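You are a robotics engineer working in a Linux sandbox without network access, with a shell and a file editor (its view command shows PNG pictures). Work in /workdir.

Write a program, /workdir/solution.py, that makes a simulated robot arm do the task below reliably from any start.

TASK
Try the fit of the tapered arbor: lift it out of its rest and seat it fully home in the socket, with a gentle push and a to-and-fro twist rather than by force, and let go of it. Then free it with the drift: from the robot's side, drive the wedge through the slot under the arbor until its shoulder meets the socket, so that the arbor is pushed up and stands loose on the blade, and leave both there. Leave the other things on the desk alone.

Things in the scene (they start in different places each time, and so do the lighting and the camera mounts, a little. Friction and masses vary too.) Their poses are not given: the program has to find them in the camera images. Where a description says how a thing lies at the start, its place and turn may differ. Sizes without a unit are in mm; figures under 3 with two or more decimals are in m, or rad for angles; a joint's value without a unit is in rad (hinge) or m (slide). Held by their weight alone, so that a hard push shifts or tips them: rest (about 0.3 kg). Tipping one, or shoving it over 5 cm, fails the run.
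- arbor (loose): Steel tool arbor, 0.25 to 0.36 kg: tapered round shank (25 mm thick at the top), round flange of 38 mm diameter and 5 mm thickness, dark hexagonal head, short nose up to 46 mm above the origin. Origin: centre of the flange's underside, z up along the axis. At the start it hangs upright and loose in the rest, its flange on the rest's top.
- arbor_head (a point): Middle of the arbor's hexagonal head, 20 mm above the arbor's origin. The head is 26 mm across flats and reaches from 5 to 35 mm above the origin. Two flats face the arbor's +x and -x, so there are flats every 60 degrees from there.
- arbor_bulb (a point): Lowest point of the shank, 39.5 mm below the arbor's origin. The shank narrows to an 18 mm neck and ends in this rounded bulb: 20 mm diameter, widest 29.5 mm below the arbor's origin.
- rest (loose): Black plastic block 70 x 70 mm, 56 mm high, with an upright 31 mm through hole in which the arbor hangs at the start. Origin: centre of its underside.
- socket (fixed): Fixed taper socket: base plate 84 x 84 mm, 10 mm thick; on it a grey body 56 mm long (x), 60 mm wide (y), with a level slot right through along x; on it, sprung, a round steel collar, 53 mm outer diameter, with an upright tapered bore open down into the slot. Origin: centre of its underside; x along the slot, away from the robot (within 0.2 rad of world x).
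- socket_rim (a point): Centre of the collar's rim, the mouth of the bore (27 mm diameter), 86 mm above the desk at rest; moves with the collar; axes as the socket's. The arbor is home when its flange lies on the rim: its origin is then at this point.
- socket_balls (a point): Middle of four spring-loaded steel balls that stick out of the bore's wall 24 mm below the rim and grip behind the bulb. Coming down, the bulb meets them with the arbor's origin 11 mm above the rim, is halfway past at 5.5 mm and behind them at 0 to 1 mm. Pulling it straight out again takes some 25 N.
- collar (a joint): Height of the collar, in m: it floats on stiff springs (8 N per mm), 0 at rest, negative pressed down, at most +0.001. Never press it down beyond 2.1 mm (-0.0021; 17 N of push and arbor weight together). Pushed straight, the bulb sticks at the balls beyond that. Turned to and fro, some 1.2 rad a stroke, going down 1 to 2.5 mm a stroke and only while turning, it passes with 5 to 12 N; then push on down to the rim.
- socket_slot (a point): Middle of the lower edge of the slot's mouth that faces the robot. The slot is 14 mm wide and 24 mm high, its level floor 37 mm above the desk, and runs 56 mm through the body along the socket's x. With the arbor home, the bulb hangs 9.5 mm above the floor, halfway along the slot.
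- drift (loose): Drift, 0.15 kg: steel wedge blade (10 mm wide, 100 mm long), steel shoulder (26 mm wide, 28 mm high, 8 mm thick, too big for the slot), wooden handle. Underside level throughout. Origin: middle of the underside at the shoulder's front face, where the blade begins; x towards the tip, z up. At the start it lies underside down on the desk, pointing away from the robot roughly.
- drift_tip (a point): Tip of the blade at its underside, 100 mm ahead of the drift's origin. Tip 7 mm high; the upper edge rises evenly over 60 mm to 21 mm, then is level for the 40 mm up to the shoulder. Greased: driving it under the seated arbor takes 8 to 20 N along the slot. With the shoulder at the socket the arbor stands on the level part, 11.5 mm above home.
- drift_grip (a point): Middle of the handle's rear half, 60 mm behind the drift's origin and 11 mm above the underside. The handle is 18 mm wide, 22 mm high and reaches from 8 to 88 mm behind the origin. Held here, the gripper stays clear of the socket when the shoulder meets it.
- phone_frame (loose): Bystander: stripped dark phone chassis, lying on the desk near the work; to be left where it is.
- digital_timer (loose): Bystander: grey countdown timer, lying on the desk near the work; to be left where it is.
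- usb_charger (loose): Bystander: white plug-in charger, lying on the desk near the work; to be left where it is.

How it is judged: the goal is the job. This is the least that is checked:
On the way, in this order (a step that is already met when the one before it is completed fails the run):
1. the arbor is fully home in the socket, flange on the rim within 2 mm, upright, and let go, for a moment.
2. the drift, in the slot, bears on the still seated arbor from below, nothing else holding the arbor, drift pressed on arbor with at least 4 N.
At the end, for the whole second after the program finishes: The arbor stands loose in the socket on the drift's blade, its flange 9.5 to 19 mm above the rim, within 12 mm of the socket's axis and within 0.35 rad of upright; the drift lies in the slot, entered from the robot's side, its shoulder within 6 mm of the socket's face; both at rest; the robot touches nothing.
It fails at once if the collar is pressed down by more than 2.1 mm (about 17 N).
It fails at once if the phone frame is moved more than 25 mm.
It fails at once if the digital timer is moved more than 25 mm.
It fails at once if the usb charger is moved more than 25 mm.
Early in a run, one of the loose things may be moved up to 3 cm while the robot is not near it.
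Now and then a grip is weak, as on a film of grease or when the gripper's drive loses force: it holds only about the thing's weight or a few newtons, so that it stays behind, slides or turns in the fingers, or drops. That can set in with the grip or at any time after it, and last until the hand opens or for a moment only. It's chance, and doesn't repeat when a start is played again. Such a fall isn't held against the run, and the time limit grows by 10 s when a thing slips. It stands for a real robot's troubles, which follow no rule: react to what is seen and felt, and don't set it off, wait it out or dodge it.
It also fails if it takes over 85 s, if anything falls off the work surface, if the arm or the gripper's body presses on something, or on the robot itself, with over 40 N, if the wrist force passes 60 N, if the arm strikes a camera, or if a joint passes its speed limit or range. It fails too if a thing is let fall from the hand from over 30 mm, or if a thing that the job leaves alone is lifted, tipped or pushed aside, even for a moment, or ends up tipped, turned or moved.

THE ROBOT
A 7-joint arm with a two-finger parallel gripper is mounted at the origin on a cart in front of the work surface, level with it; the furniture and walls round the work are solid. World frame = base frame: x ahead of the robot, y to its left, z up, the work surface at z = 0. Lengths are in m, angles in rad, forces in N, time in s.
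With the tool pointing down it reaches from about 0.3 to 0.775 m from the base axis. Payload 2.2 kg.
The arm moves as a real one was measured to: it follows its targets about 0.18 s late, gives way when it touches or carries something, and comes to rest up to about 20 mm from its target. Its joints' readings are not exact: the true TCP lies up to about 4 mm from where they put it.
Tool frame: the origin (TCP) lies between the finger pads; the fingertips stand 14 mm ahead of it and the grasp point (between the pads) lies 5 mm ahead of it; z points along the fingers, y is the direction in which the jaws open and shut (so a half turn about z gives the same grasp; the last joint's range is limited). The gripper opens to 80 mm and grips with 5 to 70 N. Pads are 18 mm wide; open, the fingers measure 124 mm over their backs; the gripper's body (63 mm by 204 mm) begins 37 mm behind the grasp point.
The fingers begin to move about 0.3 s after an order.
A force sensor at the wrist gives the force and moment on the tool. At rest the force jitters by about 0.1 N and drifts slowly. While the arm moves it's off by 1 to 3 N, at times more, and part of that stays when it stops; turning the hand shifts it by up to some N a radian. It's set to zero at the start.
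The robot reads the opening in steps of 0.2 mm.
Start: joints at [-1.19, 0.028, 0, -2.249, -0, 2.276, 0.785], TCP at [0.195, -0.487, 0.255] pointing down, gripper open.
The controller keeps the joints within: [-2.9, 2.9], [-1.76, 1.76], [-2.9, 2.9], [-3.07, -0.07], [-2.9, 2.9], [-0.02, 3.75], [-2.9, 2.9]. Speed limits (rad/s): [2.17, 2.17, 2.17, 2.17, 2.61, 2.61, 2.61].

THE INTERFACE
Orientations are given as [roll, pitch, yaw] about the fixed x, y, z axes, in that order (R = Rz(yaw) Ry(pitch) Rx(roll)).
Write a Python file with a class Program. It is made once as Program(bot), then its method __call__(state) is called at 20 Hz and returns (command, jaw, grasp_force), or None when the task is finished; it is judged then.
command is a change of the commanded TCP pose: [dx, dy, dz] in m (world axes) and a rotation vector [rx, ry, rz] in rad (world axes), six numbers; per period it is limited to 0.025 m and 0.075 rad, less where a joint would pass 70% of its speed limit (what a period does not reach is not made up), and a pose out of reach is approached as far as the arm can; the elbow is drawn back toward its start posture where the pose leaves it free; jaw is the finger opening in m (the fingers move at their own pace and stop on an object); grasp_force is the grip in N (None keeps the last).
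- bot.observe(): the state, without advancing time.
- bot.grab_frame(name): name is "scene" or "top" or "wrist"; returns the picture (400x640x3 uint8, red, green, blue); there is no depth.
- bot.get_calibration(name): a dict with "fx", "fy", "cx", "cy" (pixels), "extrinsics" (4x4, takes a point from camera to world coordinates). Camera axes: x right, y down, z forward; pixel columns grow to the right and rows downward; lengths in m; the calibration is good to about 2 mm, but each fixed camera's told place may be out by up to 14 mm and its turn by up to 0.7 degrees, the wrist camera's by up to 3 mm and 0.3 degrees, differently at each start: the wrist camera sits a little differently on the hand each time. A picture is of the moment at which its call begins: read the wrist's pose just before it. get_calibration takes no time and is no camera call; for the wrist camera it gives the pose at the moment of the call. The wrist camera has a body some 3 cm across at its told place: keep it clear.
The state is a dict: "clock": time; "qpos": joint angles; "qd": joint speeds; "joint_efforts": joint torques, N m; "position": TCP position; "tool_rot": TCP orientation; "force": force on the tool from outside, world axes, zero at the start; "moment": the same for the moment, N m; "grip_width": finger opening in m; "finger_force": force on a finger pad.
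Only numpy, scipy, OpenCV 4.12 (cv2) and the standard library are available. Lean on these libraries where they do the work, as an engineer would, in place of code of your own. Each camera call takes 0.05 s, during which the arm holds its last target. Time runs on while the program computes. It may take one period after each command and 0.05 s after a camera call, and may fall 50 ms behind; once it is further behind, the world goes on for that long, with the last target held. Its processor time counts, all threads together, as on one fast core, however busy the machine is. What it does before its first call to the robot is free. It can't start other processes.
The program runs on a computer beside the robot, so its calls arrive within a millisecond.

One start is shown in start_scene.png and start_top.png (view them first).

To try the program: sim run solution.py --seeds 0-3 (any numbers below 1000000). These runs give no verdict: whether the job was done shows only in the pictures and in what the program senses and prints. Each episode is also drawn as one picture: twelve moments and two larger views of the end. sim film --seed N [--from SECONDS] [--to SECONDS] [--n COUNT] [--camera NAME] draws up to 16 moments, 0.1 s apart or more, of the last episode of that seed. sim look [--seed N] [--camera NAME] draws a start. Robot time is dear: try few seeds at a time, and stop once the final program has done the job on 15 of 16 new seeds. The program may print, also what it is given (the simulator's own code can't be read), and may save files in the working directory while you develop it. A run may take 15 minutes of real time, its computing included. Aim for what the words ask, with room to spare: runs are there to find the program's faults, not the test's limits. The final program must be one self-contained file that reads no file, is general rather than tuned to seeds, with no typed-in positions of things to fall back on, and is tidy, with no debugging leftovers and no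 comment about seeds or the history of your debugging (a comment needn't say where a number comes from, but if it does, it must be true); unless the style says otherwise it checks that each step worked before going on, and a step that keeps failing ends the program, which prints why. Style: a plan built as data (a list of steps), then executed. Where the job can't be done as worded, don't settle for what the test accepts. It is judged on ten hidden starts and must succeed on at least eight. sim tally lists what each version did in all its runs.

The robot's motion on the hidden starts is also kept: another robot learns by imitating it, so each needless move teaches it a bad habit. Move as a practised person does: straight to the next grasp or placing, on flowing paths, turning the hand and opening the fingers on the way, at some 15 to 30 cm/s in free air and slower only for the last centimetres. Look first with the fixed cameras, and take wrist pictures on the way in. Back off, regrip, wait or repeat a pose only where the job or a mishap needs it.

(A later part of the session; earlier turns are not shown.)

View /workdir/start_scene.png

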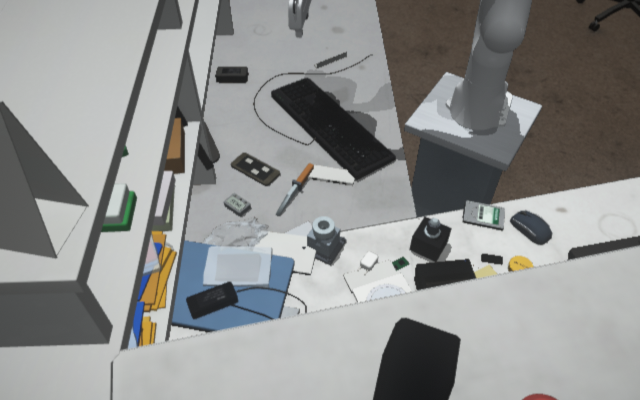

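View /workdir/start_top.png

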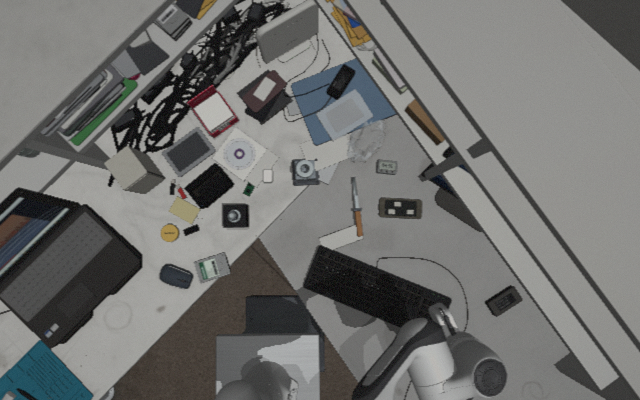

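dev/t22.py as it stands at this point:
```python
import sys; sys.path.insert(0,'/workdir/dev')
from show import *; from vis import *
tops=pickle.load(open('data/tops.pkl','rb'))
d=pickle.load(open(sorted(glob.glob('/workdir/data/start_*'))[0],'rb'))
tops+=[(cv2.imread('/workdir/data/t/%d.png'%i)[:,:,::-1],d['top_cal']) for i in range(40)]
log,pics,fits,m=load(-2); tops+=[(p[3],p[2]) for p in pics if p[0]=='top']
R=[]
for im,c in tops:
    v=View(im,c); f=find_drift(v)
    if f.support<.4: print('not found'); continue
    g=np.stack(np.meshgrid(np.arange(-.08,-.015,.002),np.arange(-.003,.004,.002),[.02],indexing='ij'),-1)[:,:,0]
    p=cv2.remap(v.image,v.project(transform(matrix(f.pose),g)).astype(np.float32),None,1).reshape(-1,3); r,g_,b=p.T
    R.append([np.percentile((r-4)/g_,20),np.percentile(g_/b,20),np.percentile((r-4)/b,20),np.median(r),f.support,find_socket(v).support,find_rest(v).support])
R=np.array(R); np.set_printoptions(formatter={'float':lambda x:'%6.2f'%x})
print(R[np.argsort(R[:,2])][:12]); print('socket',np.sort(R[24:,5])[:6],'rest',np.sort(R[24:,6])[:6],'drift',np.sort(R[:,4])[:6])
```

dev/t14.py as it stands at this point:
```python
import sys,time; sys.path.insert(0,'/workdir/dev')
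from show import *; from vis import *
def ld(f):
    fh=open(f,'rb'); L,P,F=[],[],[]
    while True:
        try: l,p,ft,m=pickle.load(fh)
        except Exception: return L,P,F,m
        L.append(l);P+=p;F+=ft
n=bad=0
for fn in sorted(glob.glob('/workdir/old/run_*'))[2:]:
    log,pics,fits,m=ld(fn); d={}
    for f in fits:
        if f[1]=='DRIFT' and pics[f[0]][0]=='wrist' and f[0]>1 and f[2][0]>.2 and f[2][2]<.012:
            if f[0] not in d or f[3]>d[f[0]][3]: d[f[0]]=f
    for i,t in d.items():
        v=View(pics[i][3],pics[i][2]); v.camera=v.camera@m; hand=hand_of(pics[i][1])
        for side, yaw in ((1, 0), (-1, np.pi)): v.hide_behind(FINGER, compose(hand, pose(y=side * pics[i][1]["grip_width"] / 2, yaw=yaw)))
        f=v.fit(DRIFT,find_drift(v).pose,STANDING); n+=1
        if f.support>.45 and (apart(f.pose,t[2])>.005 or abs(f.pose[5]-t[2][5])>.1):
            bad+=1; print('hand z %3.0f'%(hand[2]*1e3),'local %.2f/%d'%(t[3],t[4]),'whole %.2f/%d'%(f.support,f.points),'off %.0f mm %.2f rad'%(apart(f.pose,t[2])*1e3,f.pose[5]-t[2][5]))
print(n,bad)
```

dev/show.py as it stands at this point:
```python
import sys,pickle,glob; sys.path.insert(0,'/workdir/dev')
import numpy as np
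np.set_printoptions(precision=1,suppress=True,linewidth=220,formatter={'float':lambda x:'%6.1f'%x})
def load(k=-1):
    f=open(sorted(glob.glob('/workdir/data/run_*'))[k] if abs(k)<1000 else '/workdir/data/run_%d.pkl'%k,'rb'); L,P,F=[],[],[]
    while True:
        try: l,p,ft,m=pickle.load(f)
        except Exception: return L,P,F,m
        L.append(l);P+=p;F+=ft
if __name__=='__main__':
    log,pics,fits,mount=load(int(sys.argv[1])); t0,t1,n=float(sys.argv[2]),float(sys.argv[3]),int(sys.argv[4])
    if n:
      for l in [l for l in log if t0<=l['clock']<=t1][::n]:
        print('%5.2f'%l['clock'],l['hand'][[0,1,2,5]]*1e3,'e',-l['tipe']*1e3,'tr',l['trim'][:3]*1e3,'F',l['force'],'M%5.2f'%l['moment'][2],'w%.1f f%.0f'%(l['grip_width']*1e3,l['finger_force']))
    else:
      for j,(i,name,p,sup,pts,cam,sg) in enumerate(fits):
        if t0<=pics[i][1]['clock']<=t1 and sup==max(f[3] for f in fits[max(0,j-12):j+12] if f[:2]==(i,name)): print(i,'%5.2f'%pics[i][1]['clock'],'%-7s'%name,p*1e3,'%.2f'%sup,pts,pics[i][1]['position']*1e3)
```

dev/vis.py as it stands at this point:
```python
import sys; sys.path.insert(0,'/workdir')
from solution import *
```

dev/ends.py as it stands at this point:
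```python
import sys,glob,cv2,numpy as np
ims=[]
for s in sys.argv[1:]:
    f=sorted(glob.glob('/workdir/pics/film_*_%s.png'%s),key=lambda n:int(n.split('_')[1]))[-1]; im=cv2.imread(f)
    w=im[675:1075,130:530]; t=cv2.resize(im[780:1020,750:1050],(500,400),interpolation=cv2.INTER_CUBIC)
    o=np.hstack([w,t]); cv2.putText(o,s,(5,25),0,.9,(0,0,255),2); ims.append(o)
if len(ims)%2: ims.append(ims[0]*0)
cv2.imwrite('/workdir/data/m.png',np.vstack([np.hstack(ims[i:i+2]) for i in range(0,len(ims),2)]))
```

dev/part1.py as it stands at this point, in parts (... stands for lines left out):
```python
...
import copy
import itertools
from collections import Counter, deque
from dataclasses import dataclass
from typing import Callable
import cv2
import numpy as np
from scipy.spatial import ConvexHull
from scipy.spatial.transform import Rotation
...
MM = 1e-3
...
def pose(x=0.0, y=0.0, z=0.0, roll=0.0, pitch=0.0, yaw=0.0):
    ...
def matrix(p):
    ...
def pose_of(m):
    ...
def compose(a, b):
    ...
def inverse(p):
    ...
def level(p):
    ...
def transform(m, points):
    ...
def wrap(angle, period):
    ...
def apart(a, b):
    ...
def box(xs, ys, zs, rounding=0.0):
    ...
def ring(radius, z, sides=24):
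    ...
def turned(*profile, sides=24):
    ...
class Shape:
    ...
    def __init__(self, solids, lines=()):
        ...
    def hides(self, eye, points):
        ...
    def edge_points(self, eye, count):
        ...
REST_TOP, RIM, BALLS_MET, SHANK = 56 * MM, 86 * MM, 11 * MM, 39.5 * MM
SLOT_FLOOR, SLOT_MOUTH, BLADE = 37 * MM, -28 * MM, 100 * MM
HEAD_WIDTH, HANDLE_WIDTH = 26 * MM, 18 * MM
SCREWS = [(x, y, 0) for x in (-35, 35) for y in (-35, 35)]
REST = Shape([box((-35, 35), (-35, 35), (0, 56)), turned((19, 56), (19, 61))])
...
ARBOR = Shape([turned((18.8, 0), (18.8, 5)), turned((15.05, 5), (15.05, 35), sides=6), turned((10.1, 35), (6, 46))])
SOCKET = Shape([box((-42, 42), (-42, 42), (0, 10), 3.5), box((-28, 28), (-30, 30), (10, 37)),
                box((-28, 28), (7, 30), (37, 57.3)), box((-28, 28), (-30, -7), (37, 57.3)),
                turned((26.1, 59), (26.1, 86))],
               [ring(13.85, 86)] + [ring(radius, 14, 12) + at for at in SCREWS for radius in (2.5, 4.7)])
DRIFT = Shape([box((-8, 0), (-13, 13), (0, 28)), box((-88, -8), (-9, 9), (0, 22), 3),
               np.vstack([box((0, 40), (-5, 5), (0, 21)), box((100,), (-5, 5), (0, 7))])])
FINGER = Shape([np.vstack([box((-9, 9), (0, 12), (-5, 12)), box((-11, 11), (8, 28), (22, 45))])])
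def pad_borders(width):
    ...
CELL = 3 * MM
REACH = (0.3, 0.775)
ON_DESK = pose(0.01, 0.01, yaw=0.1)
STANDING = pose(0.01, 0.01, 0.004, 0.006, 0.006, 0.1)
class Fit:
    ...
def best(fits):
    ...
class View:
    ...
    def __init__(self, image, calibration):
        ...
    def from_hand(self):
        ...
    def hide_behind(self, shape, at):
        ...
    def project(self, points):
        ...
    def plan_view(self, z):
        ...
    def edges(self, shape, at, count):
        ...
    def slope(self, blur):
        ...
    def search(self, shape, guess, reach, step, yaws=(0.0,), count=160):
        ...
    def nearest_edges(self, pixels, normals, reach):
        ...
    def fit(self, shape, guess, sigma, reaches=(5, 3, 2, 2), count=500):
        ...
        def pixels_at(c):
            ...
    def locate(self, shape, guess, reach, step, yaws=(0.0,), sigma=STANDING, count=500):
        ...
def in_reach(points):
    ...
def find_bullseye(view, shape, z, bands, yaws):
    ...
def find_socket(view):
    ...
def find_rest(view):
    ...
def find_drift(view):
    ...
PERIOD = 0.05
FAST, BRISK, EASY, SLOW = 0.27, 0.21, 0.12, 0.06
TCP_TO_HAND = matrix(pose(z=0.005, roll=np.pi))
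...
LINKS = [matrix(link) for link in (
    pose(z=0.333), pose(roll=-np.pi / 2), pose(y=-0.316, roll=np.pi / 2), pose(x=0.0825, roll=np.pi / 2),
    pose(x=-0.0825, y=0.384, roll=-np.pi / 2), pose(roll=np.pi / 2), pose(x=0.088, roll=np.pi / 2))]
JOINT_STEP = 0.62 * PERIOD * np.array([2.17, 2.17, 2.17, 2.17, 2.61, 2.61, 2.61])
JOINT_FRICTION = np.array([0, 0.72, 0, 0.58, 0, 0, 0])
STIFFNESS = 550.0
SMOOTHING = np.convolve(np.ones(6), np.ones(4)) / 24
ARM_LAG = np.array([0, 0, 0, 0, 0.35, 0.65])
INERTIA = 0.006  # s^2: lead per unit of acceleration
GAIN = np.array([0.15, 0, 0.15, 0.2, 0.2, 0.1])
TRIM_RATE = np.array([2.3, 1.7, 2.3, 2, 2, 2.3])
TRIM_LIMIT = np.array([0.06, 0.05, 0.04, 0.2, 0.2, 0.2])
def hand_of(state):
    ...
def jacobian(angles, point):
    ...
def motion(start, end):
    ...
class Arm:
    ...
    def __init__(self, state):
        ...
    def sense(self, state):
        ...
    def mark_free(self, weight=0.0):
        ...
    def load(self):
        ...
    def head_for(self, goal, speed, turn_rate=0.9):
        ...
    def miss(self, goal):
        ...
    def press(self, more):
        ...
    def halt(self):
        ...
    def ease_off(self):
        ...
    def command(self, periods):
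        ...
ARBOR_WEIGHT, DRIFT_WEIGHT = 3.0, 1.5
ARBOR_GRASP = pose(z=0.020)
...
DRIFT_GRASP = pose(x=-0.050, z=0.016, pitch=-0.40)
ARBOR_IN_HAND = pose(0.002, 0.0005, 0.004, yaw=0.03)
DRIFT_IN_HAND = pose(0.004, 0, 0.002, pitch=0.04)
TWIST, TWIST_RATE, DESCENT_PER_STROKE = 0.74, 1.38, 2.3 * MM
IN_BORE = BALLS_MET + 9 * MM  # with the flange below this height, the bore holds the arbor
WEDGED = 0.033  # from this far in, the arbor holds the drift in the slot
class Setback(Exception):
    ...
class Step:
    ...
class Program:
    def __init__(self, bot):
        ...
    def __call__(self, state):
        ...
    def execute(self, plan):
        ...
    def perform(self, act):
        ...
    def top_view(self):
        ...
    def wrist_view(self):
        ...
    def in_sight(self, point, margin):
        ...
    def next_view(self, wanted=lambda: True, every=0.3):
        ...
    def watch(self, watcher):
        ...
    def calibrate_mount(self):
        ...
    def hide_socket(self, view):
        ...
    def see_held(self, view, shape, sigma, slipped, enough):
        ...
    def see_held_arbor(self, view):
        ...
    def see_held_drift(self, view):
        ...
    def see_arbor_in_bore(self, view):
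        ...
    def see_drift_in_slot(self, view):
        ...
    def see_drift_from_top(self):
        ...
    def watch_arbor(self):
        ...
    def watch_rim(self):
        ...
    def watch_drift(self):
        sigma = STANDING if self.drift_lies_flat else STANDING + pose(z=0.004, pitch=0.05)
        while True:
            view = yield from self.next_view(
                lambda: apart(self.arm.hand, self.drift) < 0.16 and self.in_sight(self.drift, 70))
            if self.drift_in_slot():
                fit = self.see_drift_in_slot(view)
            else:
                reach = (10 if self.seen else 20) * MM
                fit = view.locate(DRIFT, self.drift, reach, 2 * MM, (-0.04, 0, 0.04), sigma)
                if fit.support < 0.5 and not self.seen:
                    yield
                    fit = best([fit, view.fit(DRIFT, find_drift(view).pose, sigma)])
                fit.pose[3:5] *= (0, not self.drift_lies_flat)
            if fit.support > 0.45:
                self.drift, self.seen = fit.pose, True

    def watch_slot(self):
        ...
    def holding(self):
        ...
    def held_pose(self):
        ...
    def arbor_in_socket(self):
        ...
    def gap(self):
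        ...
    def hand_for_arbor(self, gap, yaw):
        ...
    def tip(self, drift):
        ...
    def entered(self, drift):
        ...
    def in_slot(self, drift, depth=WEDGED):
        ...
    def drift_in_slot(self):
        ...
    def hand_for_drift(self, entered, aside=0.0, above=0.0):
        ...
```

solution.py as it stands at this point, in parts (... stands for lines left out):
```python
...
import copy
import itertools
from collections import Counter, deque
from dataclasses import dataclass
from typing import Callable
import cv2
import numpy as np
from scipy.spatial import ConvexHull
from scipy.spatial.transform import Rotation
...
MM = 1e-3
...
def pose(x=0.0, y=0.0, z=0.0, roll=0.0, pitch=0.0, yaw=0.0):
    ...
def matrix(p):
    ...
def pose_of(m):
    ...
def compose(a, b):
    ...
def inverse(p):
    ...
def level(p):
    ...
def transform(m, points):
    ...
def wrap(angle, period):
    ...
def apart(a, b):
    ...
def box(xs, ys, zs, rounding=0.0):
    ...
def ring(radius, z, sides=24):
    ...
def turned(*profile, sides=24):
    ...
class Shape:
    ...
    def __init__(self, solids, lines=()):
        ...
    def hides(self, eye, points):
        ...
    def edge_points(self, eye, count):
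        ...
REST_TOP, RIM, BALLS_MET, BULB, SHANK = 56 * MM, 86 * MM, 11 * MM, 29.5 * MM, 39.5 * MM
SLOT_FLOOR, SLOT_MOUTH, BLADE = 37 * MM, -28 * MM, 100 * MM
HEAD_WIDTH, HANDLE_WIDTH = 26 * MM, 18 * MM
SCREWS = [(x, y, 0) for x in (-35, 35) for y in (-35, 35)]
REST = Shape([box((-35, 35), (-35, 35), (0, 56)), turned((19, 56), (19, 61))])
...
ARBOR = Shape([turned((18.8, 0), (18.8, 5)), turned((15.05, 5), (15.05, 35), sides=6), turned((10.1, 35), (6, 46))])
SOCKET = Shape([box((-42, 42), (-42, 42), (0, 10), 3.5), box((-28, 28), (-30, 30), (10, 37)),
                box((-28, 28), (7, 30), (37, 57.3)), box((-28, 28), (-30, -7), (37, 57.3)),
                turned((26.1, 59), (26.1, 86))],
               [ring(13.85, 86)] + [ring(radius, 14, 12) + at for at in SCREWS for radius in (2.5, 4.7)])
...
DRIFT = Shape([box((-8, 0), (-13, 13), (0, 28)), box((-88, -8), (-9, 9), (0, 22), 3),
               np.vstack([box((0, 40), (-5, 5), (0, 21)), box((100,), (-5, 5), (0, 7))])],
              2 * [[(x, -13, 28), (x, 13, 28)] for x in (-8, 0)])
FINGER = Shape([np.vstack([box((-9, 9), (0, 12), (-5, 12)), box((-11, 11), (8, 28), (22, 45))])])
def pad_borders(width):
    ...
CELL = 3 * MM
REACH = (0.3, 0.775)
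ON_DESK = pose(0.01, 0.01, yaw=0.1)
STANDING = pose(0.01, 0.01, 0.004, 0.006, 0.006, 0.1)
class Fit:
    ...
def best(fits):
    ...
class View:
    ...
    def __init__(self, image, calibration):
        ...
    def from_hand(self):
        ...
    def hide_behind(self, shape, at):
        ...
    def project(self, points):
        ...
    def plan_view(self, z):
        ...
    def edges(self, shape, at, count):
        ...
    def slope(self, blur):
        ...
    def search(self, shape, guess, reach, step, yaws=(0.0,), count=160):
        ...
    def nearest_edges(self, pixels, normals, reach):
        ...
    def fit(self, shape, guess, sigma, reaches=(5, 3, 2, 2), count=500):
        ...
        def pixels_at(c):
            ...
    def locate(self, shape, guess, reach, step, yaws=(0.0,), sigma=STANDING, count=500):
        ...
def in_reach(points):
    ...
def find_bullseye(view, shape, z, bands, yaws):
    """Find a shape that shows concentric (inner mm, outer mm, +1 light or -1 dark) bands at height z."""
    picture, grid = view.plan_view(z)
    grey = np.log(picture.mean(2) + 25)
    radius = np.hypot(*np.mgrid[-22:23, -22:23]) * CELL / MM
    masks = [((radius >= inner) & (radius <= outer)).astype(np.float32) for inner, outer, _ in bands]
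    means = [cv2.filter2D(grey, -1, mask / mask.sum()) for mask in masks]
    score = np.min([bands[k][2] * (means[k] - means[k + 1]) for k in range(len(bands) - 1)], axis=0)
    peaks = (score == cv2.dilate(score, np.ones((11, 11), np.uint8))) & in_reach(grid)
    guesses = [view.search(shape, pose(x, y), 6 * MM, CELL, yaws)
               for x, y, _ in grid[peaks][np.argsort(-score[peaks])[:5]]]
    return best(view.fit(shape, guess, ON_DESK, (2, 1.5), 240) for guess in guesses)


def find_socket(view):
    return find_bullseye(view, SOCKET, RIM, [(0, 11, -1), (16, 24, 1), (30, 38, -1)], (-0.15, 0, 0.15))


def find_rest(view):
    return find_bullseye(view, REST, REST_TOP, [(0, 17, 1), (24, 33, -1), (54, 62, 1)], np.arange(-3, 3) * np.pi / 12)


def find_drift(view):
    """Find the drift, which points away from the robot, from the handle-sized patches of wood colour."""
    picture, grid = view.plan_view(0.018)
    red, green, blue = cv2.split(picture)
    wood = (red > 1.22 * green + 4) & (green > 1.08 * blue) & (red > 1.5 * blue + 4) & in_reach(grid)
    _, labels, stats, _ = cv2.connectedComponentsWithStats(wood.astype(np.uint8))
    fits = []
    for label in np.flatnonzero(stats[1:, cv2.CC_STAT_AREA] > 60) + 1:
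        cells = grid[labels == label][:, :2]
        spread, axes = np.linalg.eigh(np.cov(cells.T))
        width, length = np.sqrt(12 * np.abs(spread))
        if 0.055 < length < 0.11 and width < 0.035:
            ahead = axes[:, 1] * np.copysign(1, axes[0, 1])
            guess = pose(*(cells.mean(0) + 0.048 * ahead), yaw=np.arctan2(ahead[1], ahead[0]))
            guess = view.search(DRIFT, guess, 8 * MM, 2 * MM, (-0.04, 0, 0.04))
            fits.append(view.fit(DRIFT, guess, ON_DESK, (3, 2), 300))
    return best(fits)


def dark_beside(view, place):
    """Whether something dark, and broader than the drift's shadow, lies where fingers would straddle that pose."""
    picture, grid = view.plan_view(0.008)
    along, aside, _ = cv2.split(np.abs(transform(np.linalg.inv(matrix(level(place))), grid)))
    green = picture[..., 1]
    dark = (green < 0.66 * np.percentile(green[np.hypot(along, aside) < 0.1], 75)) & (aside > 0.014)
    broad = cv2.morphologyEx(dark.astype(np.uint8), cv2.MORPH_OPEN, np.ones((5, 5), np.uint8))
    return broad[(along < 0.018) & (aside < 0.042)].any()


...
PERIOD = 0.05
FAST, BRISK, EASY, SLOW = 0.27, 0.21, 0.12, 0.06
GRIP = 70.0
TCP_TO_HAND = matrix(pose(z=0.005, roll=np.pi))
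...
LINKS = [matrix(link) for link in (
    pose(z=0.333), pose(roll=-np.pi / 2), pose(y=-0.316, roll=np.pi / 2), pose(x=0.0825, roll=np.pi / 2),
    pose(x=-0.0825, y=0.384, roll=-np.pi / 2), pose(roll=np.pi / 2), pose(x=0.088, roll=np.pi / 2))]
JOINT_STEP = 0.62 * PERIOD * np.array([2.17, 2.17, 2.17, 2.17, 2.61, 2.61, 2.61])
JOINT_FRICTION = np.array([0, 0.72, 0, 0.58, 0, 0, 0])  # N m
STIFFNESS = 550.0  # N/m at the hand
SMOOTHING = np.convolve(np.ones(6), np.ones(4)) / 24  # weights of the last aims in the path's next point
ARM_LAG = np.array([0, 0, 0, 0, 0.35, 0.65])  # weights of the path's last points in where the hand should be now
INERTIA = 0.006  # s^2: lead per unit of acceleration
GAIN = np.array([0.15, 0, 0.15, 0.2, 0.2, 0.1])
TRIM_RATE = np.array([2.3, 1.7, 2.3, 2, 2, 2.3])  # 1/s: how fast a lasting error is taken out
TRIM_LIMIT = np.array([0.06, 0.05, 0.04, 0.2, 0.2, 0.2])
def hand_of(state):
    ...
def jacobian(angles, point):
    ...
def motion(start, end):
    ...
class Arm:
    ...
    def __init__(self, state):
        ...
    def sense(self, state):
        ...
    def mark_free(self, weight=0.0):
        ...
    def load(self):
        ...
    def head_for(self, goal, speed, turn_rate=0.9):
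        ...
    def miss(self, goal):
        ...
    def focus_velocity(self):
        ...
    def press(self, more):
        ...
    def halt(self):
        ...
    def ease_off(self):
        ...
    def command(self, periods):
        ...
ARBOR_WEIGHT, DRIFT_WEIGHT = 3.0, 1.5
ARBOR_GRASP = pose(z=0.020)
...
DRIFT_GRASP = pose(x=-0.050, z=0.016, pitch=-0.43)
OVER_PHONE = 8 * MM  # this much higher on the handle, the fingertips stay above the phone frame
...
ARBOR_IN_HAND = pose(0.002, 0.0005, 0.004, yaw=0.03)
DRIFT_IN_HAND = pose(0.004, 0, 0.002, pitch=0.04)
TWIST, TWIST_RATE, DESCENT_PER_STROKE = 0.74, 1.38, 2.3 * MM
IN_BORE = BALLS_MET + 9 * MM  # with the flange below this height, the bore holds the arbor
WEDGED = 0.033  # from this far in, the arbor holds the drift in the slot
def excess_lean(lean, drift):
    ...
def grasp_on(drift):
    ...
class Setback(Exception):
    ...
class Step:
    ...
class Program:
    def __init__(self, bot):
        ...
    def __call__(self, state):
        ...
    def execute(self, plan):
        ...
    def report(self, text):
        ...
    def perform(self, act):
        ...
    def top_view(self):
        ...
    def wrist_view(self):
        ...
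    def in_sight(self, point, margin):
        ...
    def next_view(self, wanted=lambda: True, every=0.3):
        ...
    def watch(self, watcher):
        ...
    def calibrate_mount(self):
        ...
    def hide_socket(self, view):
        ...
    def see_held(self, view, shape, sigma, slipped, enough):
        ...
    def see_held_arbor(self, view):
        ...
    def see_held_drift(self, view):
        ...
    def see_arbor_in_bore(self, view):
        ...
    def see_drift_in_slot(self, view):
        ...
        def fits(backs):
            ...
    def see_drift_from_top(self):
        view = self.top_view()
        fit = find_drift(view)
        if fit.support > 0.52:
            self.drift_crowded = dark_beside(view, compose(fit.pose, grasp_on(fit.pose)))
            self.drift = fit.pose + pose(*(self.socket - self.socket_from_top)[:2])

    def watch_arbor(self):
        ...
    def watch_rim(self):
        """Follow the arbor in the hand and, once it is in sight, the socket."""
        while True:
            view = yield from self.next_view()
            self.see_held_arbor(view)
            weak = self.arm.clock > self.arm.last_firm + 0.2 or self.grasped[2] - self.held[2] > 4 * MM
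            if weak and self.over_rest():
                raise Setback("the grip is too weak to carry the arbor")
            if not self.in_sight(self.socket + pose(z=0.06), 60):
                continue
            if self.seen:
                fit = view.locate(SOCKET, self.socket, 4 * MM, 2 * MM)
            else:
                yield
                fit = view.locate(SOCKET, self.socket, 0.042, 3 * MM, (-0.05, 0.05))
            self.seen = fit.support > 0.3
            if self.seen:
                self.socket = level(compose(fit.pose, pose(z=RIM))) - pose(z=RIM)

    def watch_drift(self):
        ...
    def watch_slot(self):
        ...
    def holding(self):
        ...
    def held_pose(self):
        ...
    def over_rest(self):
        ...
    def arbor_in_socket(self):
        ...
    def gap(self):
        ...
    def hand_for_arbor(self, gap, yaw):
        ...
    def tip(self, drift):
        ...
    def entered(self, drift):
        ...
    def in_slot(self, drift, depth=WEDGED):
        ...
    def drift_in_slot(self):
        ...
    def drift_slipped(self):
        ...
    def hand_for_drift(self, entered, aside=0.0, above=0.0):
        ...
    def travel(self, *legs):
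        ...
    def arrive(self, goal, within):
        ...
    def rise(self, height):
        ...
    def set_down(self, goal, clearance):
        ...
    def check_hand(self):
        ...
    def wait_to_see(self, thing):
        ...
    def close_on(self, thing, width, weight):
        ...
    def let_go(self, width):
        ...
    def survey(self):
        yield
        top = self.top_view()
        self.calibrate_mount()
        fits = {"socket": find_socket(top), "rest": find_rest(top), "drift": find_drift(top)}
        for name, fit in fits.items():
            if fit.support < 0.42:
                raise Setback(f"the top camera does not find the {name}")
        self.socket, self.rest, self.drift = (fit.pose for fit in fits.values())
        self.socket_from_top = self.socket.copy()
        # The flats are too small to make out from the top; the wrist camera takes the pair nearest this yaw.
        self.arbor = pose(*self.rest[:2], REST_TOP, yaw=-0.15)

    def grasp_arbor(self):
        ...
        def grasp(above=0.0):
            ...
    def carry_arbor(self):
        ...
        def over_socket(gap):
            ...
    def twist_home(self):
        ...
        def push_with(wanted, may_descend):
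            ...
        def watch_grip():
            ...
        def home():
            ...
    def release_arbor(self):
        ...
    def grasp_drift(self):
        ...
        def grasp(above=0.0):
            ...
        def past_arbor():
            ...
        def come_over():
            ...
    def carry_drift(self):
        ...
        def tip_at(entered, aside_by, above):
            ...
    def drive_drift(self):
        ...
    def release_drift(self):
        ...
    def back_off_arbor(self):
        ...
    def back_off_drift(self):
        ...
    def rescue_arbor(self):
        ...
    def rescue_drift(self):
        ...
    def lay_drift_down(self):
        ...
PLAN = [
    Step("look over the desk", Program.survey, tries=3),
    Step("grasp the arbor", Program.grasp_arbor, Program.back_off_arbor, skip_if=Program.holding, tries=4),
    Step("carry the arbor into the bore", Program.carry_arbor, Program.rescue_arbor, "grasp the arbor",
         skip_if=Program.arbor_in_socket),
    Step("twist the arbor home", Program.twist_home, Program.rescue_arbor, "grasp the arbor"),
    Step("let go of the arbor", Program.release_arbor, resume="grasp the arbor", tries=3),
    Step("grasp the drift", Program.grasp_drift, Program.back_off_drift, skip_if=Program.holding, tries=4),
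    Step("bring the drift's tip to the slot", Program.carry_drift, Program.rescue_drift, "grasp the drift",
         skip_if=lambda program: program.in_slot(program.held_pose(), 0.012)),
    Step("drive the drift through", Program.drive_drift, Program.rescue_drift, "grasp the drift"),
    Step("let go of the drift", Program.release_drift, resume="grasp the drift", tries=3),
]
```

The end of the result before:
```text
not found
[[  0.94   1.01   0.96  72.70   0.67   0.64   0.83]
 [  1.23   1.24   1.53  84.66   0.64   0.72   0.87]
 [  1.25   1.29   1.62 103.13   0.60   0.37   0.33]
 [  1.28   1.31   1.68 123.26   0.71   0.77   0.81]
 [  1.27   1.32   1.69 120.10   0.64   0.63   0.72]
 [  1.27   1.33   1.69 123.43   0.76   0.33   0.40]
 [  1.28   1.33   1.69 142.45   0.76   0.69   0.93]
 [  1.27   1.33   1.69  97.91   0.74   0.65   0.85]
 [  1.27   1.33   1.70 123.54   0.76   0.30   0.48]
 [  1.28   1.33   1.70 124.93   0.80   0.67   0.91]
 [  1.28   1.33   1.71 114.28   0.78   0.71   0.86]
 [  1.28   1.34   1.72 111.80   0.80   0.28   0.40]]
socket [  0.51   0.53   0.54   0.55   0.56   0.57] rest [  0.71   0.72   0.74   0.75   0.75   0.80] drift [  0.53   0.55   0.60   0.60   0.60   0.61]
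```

```bash
cd /workdir && cp solution.py dev/v26.py && python3 - <<'E'
s=open('solution.py').read()
def rep(a,b,n=1):
    global s
    assert s.count(a)==n,(a,s.count(a)); s=s.replace(a,b)
a=s.index('def find_drift(view):'); b=s.index('def dark_beside')
s=s[:a]+'''def find_drift(view):
    """Find the drift, which points away from the robot, from the handle-sized patches of wood colour."""
    picture, grid = view.plan_view(0.018)
    red, green, blue = cv2.split(picture)
    warmth = np.min([((red - 4) / (green + 1) - 1) / 0.2, ((red - 4) / (blue + 1) - 1) / 0.47,
                     (green / (blue + 1) - 1) / 0.06], axis=0) * in_reach(grid)
    fits = []
    for least in (1, 0.6):  # in shade the wood is paler
        _, labels, stats, _ = cv2.connectedComponentsWithStats((warmth > least).astype(np.uint8))
        for label in np.flatnonzero(stats[1:, cv2.CC_STAT_AREA] > 60) + 1:
            cells = grid[labels == label][:, :2]
            spread, axes = np.linalg.eigh(np.cov(cells.T))
            width, length = np.sqrt(12 * np.abs(spread))
            if 0.055 < length < 0.11 and width < 0.035:
                ahead = axes[:, 1] * np.copysign(1, axes[0, 1])
                guess = pose(*(cells.mean(0) + 0.048 * ahead), yaw=np.arctan2(ahead[1], ahead[0]))
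                guess = view.search(DRIFT, guess, 6 * MM, 2 * MM, (-0.04, 0, 0.04))
                fits.append(view.fit(DRIFT, guess, ON_DESK, (3, 2), 300))
    return best(fits)


'''+s[b:]
rep('''        """Follow the arbor in the hand and, once it is in sight, the socket."""
        while True:''','''        """Follow the arbor in the hand and, once it is in sight, the socket."""
        heights = []  # close views tell the rim's height poorly, so it is averaged over the approach
        while True:''')
rep('''                self.socket = level(compose(fit.pose, pose(z=RIM))) - pose(z=RIM)
''','''                rim = compose(fit.pose, pose(z=RIM))
                heights.append(rim[2])
                self.socket = pose(*rim[:2], np.mean(heights) - RIM, yaw=rim[5])
''')
open('solution.py','w').write(s)
E
python3 dev/t22.py; python3 dev/t14.py; time sim look --seed 400 --camera top; python3 -c "
import cv2;print(cv2.imread('data/t/0.png').shape)"; ls pics | tail -3
```

```text
[[  1.22   1.23   1.51  84.34   0.57   0.72   0.87]
 [  1.23   1.24   1.53  84.63   0.60   0.72   0.87]
 [  1.25   1.29   1.62 103.12   0.60   0.37   0.33]
 [  1.28   1.31   1.67 123.28   0.70   0.77   0.81]
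 [  1.27   1.32   1.68 120.05   0.64   0.63   0.72]
 [  1.28   1.33   1.69 142.50   0.76   0.69   0.93]
 [  1.27   1.33   1.69 123.45   0.76   0.33   0.40]
 [  1.27   1.33   1.69  97.92   0.74   0.65   0.85]
 [  1.27   1.33   1.70 123.54   0.76   0.30   0.48]
 [  1.28   1.33   1.70 125.07   0.80   0.67   0.91]
 [  1.28   1.33   1.71 114.28   0.78   0.71   0.86]
 [  1.28   1.34   1.72 111.81   0.80   0.28   0.40]]
socket [  0.51   0.53   0.54   0.55   0.56   0.57] rest [  0.71   0.72   0.74   0.75   0.75   0.80] drift [  0.57   0.59   0.59   0.60   0.60   0.62]
238 0
picture: /workdir/pics/look_98.png
(400, 640, 3)
part_7_200.png
part_8_200.png
part_9_201.png

real	0m2.391s
user	0m0.025s
sys	0m0.005s
```

```bash
cd /workdir && python3 -c "
import cv2;print(cv2.imread('pics/look_98.png').shape)"; mkdir -p data/t2; for s in $(seq 1000 1119); do f=$(sim look --seed $s --camera top | grep -o '/\S*png'); mv $f data/t2/$s.png; done; cat > dev/t23.py <<'E'
import sys,time; sys.path.insert(0,'/workdir/dev')
from show import *; from vis import *; import solution
d=pickle.load(open(sorted(glob.glob('/workdir/data/start_*'))[0],'rb'))
R=[]; b0=solution.best; alt=[]
def b(fits):
    fits=list(fits); w=b0(fits); alt.append(max([f.support for f in fits if apart(f.pose,w.pose)>.01],default=0)); return w
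solution.best=b
for fn in sorted(glob.glob('data/t2/*.png')):
    v=View(cv2.imread(fn)[:,:,::-1],d['top_cal']); alt.clear(); t=time.process_time(); fd=find_drift(v); t=time.process_time()-t; fs,fr=find_socket(v),find_rest(v)
    R.append([int(fn[-8:-4]),fd.support,fs.support,fr.support,*alt,*fd.pose[[0,1,5]],*fs.pose[[0,1,5]],*fr.pose[:2],t])
R=np.array(R); np.set_printoptions(formatter={'float':lambda x:'%7.2f'%x})
print('min',R.min(0)); print('max',R.max(0))
for k in (1,2,3): print(R[np.argsort(R[:,k])][:4])
E
python3 dev/t23.py
```

```text
(400, 640, 3)
min [1000.00    0.45    0.27    0.65    0.00    0.23    0.30    0.44   -0.36   -0.76    0.21   -0.52   -0.22    0.43    0.05    0.01]
max [1119.00    0.89    0.78    0.96    0.00    0.43    0.65    0.56   -0.18    0.54    0.70    0.27    0.21    0.51    0.17    0.04]
[[1072.00    0.45    0.59    0.93    0.00    0.28    0.43    0.51   -0.32    0.03    0.61   -0.07   -0.06    0.46    0.11    0.02]
 [1098.00    0.49    0.56    0.83    0.00    0.24    0.36    0.51   -0.24   -0.52    0.63   -0.15   -0.03    0.48    0.11    0.02]
 [1077.00    0.50    0.65    0.87    0.00    0.23    0.47    0.50   -0.25   -0.41    0.63   -0.13    0.09    0.47    0.15    0.02]
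 [1037.00    0.53    0.27    0.77    0.00    0.27    0.44    0.52   -0.26    0.54    0.70    0.27   -0.20    0.45    0.12    0.02]]
[[1037.00    0.53    0.27    0.77    0.00    0.27    0.44    0.52   -0.26    0.54    0.70    0.27   -0.20    0.45    0.12    0.02]
 [1081.00    0.65    0.29    0.81    0.00    0.24    0.42    0.50   -0.31   -0.03    0.21   -0.52    0.17    0.49    0.05    0.01]
 [1018.00    0.78    0.39    0.89    0.00    0.31    0.33    0.54   -0.24    0.20    0.35    0.16    0.21    0.47    0.12    0.02]
 [1024.00    0.65    0.52    0.87    0.00    0.28    0.44    0.53   -0.31   -0.52    0.63   -0.09    0.11    0.49    0.09    0.02]]
[[1079.00    0.81    0.59    0.65    0.00    0.28    0.48    0.50   -0.27    0.31    0.64   -0.05   -0.09    0.47    0.10    0.02]
 [1102.00    0.64    0.58    0.72    0.00    0.29    0.44    0.45   -0.33   -0.29    0.58   -0.12   -0.06    0.43    0.09    0.02]
 [1069.00    0.68    0.53    0.73    0.00    0.32    0.38    0.50   -0.19   -0.12    0.63   -0.06   -0.13    0.47    0.10    0.02]
 [1114.00    0.80    0.62    0.74    0.00    0.32    0.39    0.52   -0.29    0.27    0.59   -0.06    0.13    0.46    0.12    0.02]]
```

```bash
cd /workdir && cat > dev/t24.py <<'E'
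import sys,time; sys.path.insert(0,'/workdir/dev')
from show import *; from vis import *
d=pickle.load(open(sorted(glob.glob('/workdir/data/start_*'))[0],'rb')); T=[]
for s in sys.argv[1:]:
    v=View(cv2.imread('data/t2/%s.png'%s)[:,:,::-1],d['top_cal'])
    p,g=v.plan_view(RIM); t=p[70:180,80:200][::-1,::-1,::-1].astype(np.uint8); t=cv2.resize(t,None,fx=4,fy=4,interpolation=cv2.INTER_CUBIC); cv2.putText(t,s,(4,20),0,.7,(0,0,255),2); T.append(t)
cv2.imwrite('data/m.png',np.vstack([np.hstack(T[:3]),np.hstack(T[3:6])]))
E
python3 dev/t24.py 1037 1081 1018 1024 1072 1098
```

View /workdir/data/m.png

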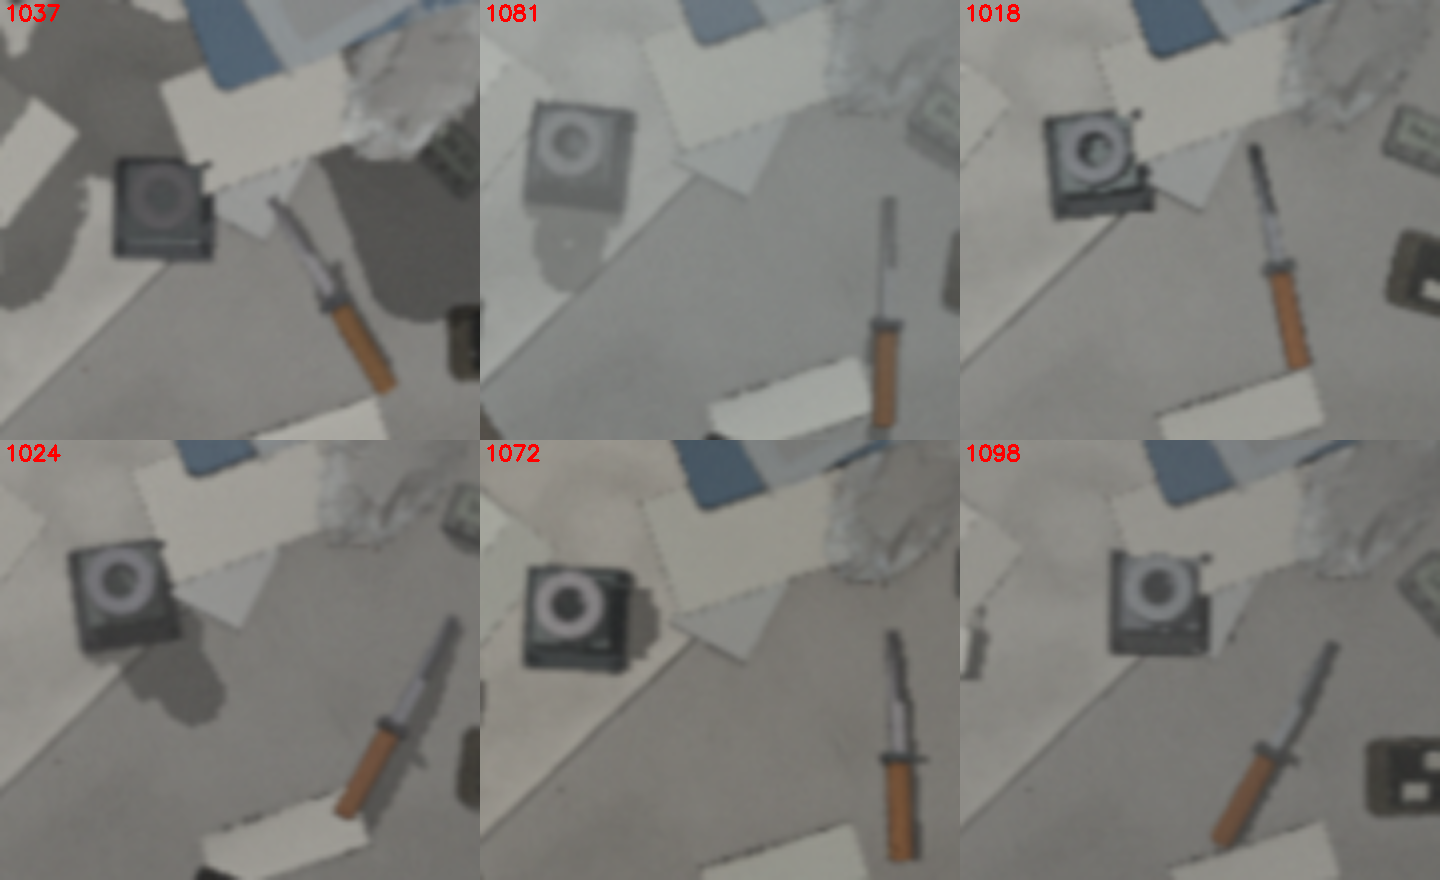

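```bash
cd /workdir && cat > dev/t25.py <<'E'
import sys,time; sys.path.insert(0,'/workdir/dev')
from show import *; from vis import *
d=pickle.load(open(sorted(glob.glob('/workdir/data/start_*'))[0],'rb'))
radius = np.hypot(*np.mgrid[-22:23, -22:23]) * CELL / MM
def scores(view,z,bands):
    picture, grid = view.plan_view(z); grey = np.log(picture.mean(2) + 25)
    masks = [((radius >= i) & (radius <= o)).astype(np.float32) for i, o, _ in bands]
    means = [cv2.filter2D(grey, -1, m / m.sum()) for m in masks]
    s0 = np.min([bands[k][2] * (means[k] - means[k + 1]) for k in range(len(bands) - 1)], axis=0)
    sq = [cv2.filter2D(grey**2, -1, m / m.sum()) for m in masks]
    var=[np.maximum(q-m*m,0) for q,m in zip(sq,means)]
    out={'old':s0}
    for e in (.01,.03): 
        out['t%.2f'%e]=s0/(np.sqrt(sum(var)/3)+e)
        out['mid%.2f'%e]=s0/(np.sqrt(var[1])+e)
    return out,grid
from collections import defaultdict
ranks=defaultdict(list); sup=defaultdict(list)
files=sorted(glob.glob('data/t2/*.png'))+sorted(glob.glob('data/t/*.png'))
for fn in files:
    v=View(cv2.imread(fn)[:,:,::-1],d['top_cal'])
    for nm,shape,z,bands,yaws in (('S',SOCKET,RIM,[(0, 11, -1), (16, 24, 1), (30, 38, -1)],(-.15,0,.15)),('R',REST,REST_TOP,[(0, 17, 1), (24, 33, -1), (54, 62, 1)], np.arange(-3, 3) * np.pi / 12)):
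        S,grid=scores(v,z,bands)
        if nm=='S':
            g=v.search(SOCKET,pose(.62,-.12),.11,.004,(-.12,.12)); truth=v.fit(SOCKET,v.search(SOCKET,g,.006,CELL,yaws),ON_DESK,(2,1.5),240)
            truth=best([truth,find_socket(v)])
        else: truth=find_rest(v)
        sup[nm].append(truth.support)
        for k,score in S.items():
            peaks=(score == cv2.dilate(score, np.ones((11, 11), np.uint8))) & in_reach(grid)
            P=grid[peaks][np.argsort(-score[peaks])][:,:2]; ok=np.flatnonzero(np.linalg.norm(P-truth.pose[:2],axis=1)<.008)
            ranks[nm+k].append(ok[0] if len(ok) else 999)
for k,r in ranks.items(): print(k,[int(x) for x in np.sort(r)[::-1][:10]],files[int(np.argmax(r))])
for k,r in sup.items(): print(k,[round(x,2) for x in sorted(r)[:8]])
E
python3 dev/t25.py
```

```text
Sold [999, 46, 7, 5, 4, 4, 3, 3, 3, 3] data/t2/1069.png
St0.01 [999, 7, 2, 1, 0, 0, 0, 0, 0, 0] data/t2/1069.png
Smid0.01 [0, 0, 0, 0, 0, 0, 0, 0, 0, 0] data/t2/1000.png
St0.03 [999, 10, 2, 1, 1, 0, 0, 0, 0, 0] data/t2/1069.png
Smid0.03 [0, 0, 0, 0, 0, 0, 0, 0, 0, 0] data/t2/1000.png
Rold [3, 3, 2, 2, 2, 1, 1, 1, 1, 1] data/t2/1096.png
Rt0.01 [3, 0, 0, 0, 0, 0, 0, 0, 0, 0] data/t2/1093.png
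Rmid0.01 [1, 1, 0, 0, 0, 0, 0, 0, 0, 0] data/t2/1043.png
Rt0.03 [2, 0, 0, 0, 0, 0, 0, 0, 0, 0] data/t2/1093.png
Rmid0.03 [1, 1, 0, 0, 0, 0, 0, 0, 0, 0] data/t2/1043.png
S [0.51, 0.52, 0.52, 0.53, 0.53, 0.54, 0.54, 0.54]
R [0.65, 0.71, 0.72, 0.72, 0.73, 0.74, 0.74, 0.75]
```

```bash
cd /workdir && python3 - <<'E'
s=open('solution.py').read()
def rep(a,b,n=1):
    global s
    assert s.count(a)==n,(a,s.count(a)); s=s.replace(a,b)
rep('''    score = np.min([bands[k][2] * (means[k] - means[k + 1]) for k in range(len(bands) - 1)], axis=0)
''','''    contrast = np.min([bands[k][2] * (means[k] - means[k + 1]) for k in range(2)], axis=0)
    # Set against the middle band's unevenness, a faint but true ring beats bold clutter.
    variance = cv2.filter2D(grey ** 2, -1, masks[1] / masks[1].sum()) - means[1] ** 2
    score = contrast / (np.sqrt(np.abs(variance)) + 0.02)
''')
rep('"""Find a shape that shows concentric (inner','"""Find a shape that shows three concentric (inner')
rep("if fit.support < 0.42:","if fit.support < 0.38:")
rep("if fit.support > 0.52:","if fit.support > 0.45:")
open('solution.py','w').write(s)
E
for s in $(seq 1120 1239); do f=$(sim look --seed $s --camera top | grep -o '/\S*png'); mv $f data/t2/$s.png; done; python3 dev/t23.py
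```

```text
min [1000.00    0.45    0.50    0.65    0.00    0.20    0.23    0.44   -0.40   -0.76    0.57   -0.20   -0.22    0.42    0.02    0.01]
max [1239.00    0.89    0.78    0.96    0.00    0.46    0.77    0.56   -0.18    0.54    0.67   -0.01    0.19    0.54    0.18    0.04]
[[1072.00    0.45    0.59    0.93    0.00    0.23    0.43    0.51   -0.32    0.03    0.61   -0.07   -0.06    0.46    0.11    0.02]
 [1098.00    0.49    0.56    0.83    0.00    0.35    0.36    0.51   -0.24   -0.52    0.63   -0.15   -0.03    0.48    0.11    0.02]
 [1077.00    0.50    0.65    0.87    0.00    0.26    0.28    0.50   -0.25   -0.41    0.63   -0.13    0.09    0.47    0.15    0.02]
 [1037.00    0.53    0.59    0.77    0.00    0.27    0.44    0.52   -0.26    0.54    0.59   -0.12   -0.05    0.45    0.12    0.02]]
[[1196.00    0.64    0.50    0.88    0.00    0.31    0.36    0.50   -0.21   -0.38    0.60   -0.13    0.02    0.46    0.13    0.02]
 [1127.00    0.71    0.51    0.66    0.00    0.29    0.37    0.53   -0.18   -0.06    0.65   -0.07   -0.00    0.49    0.10    0.02]
 [1187.00    0.81    0.52    0.91    0.00    0.32    0.28    0.53   -0.27   -0.42    0.65   -0.16    0.06    0.49    0.09    0.02]
 [1081.00    0.65    0.52    0.81    0.00    0.29    0.41    0.50   -0.31   -0.03    0.63   -0.07   -0.12    0.49    0.05    0.01]]
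[[1079.00    0.81    0.59    0.65    0.00    0.26    0.56    0.50   -0.27    0.31    0.64   -0.05   -0.09    0.47    0.10    0.02]
 [1127.00    0.71    0.51    0.66    0.00    0.29    0.37    0.53   -0.18   -0.06    0.65   -0.07   -0.00    0.49    0.10    0.02]
 [1237.00    0.71    0.63    0.70    0.00    0.36    0.34    0.51   -0.29   -0.17    0.63   -0.06   -0.20    0.48    0.12    0.02]
 [1102.00    0.64    0.61    0.72    0.00    0.28    0.44    0.45   -0.33   -0.29    0.58   -0.12   -0.09    0.43    0.09    0.02]]
```

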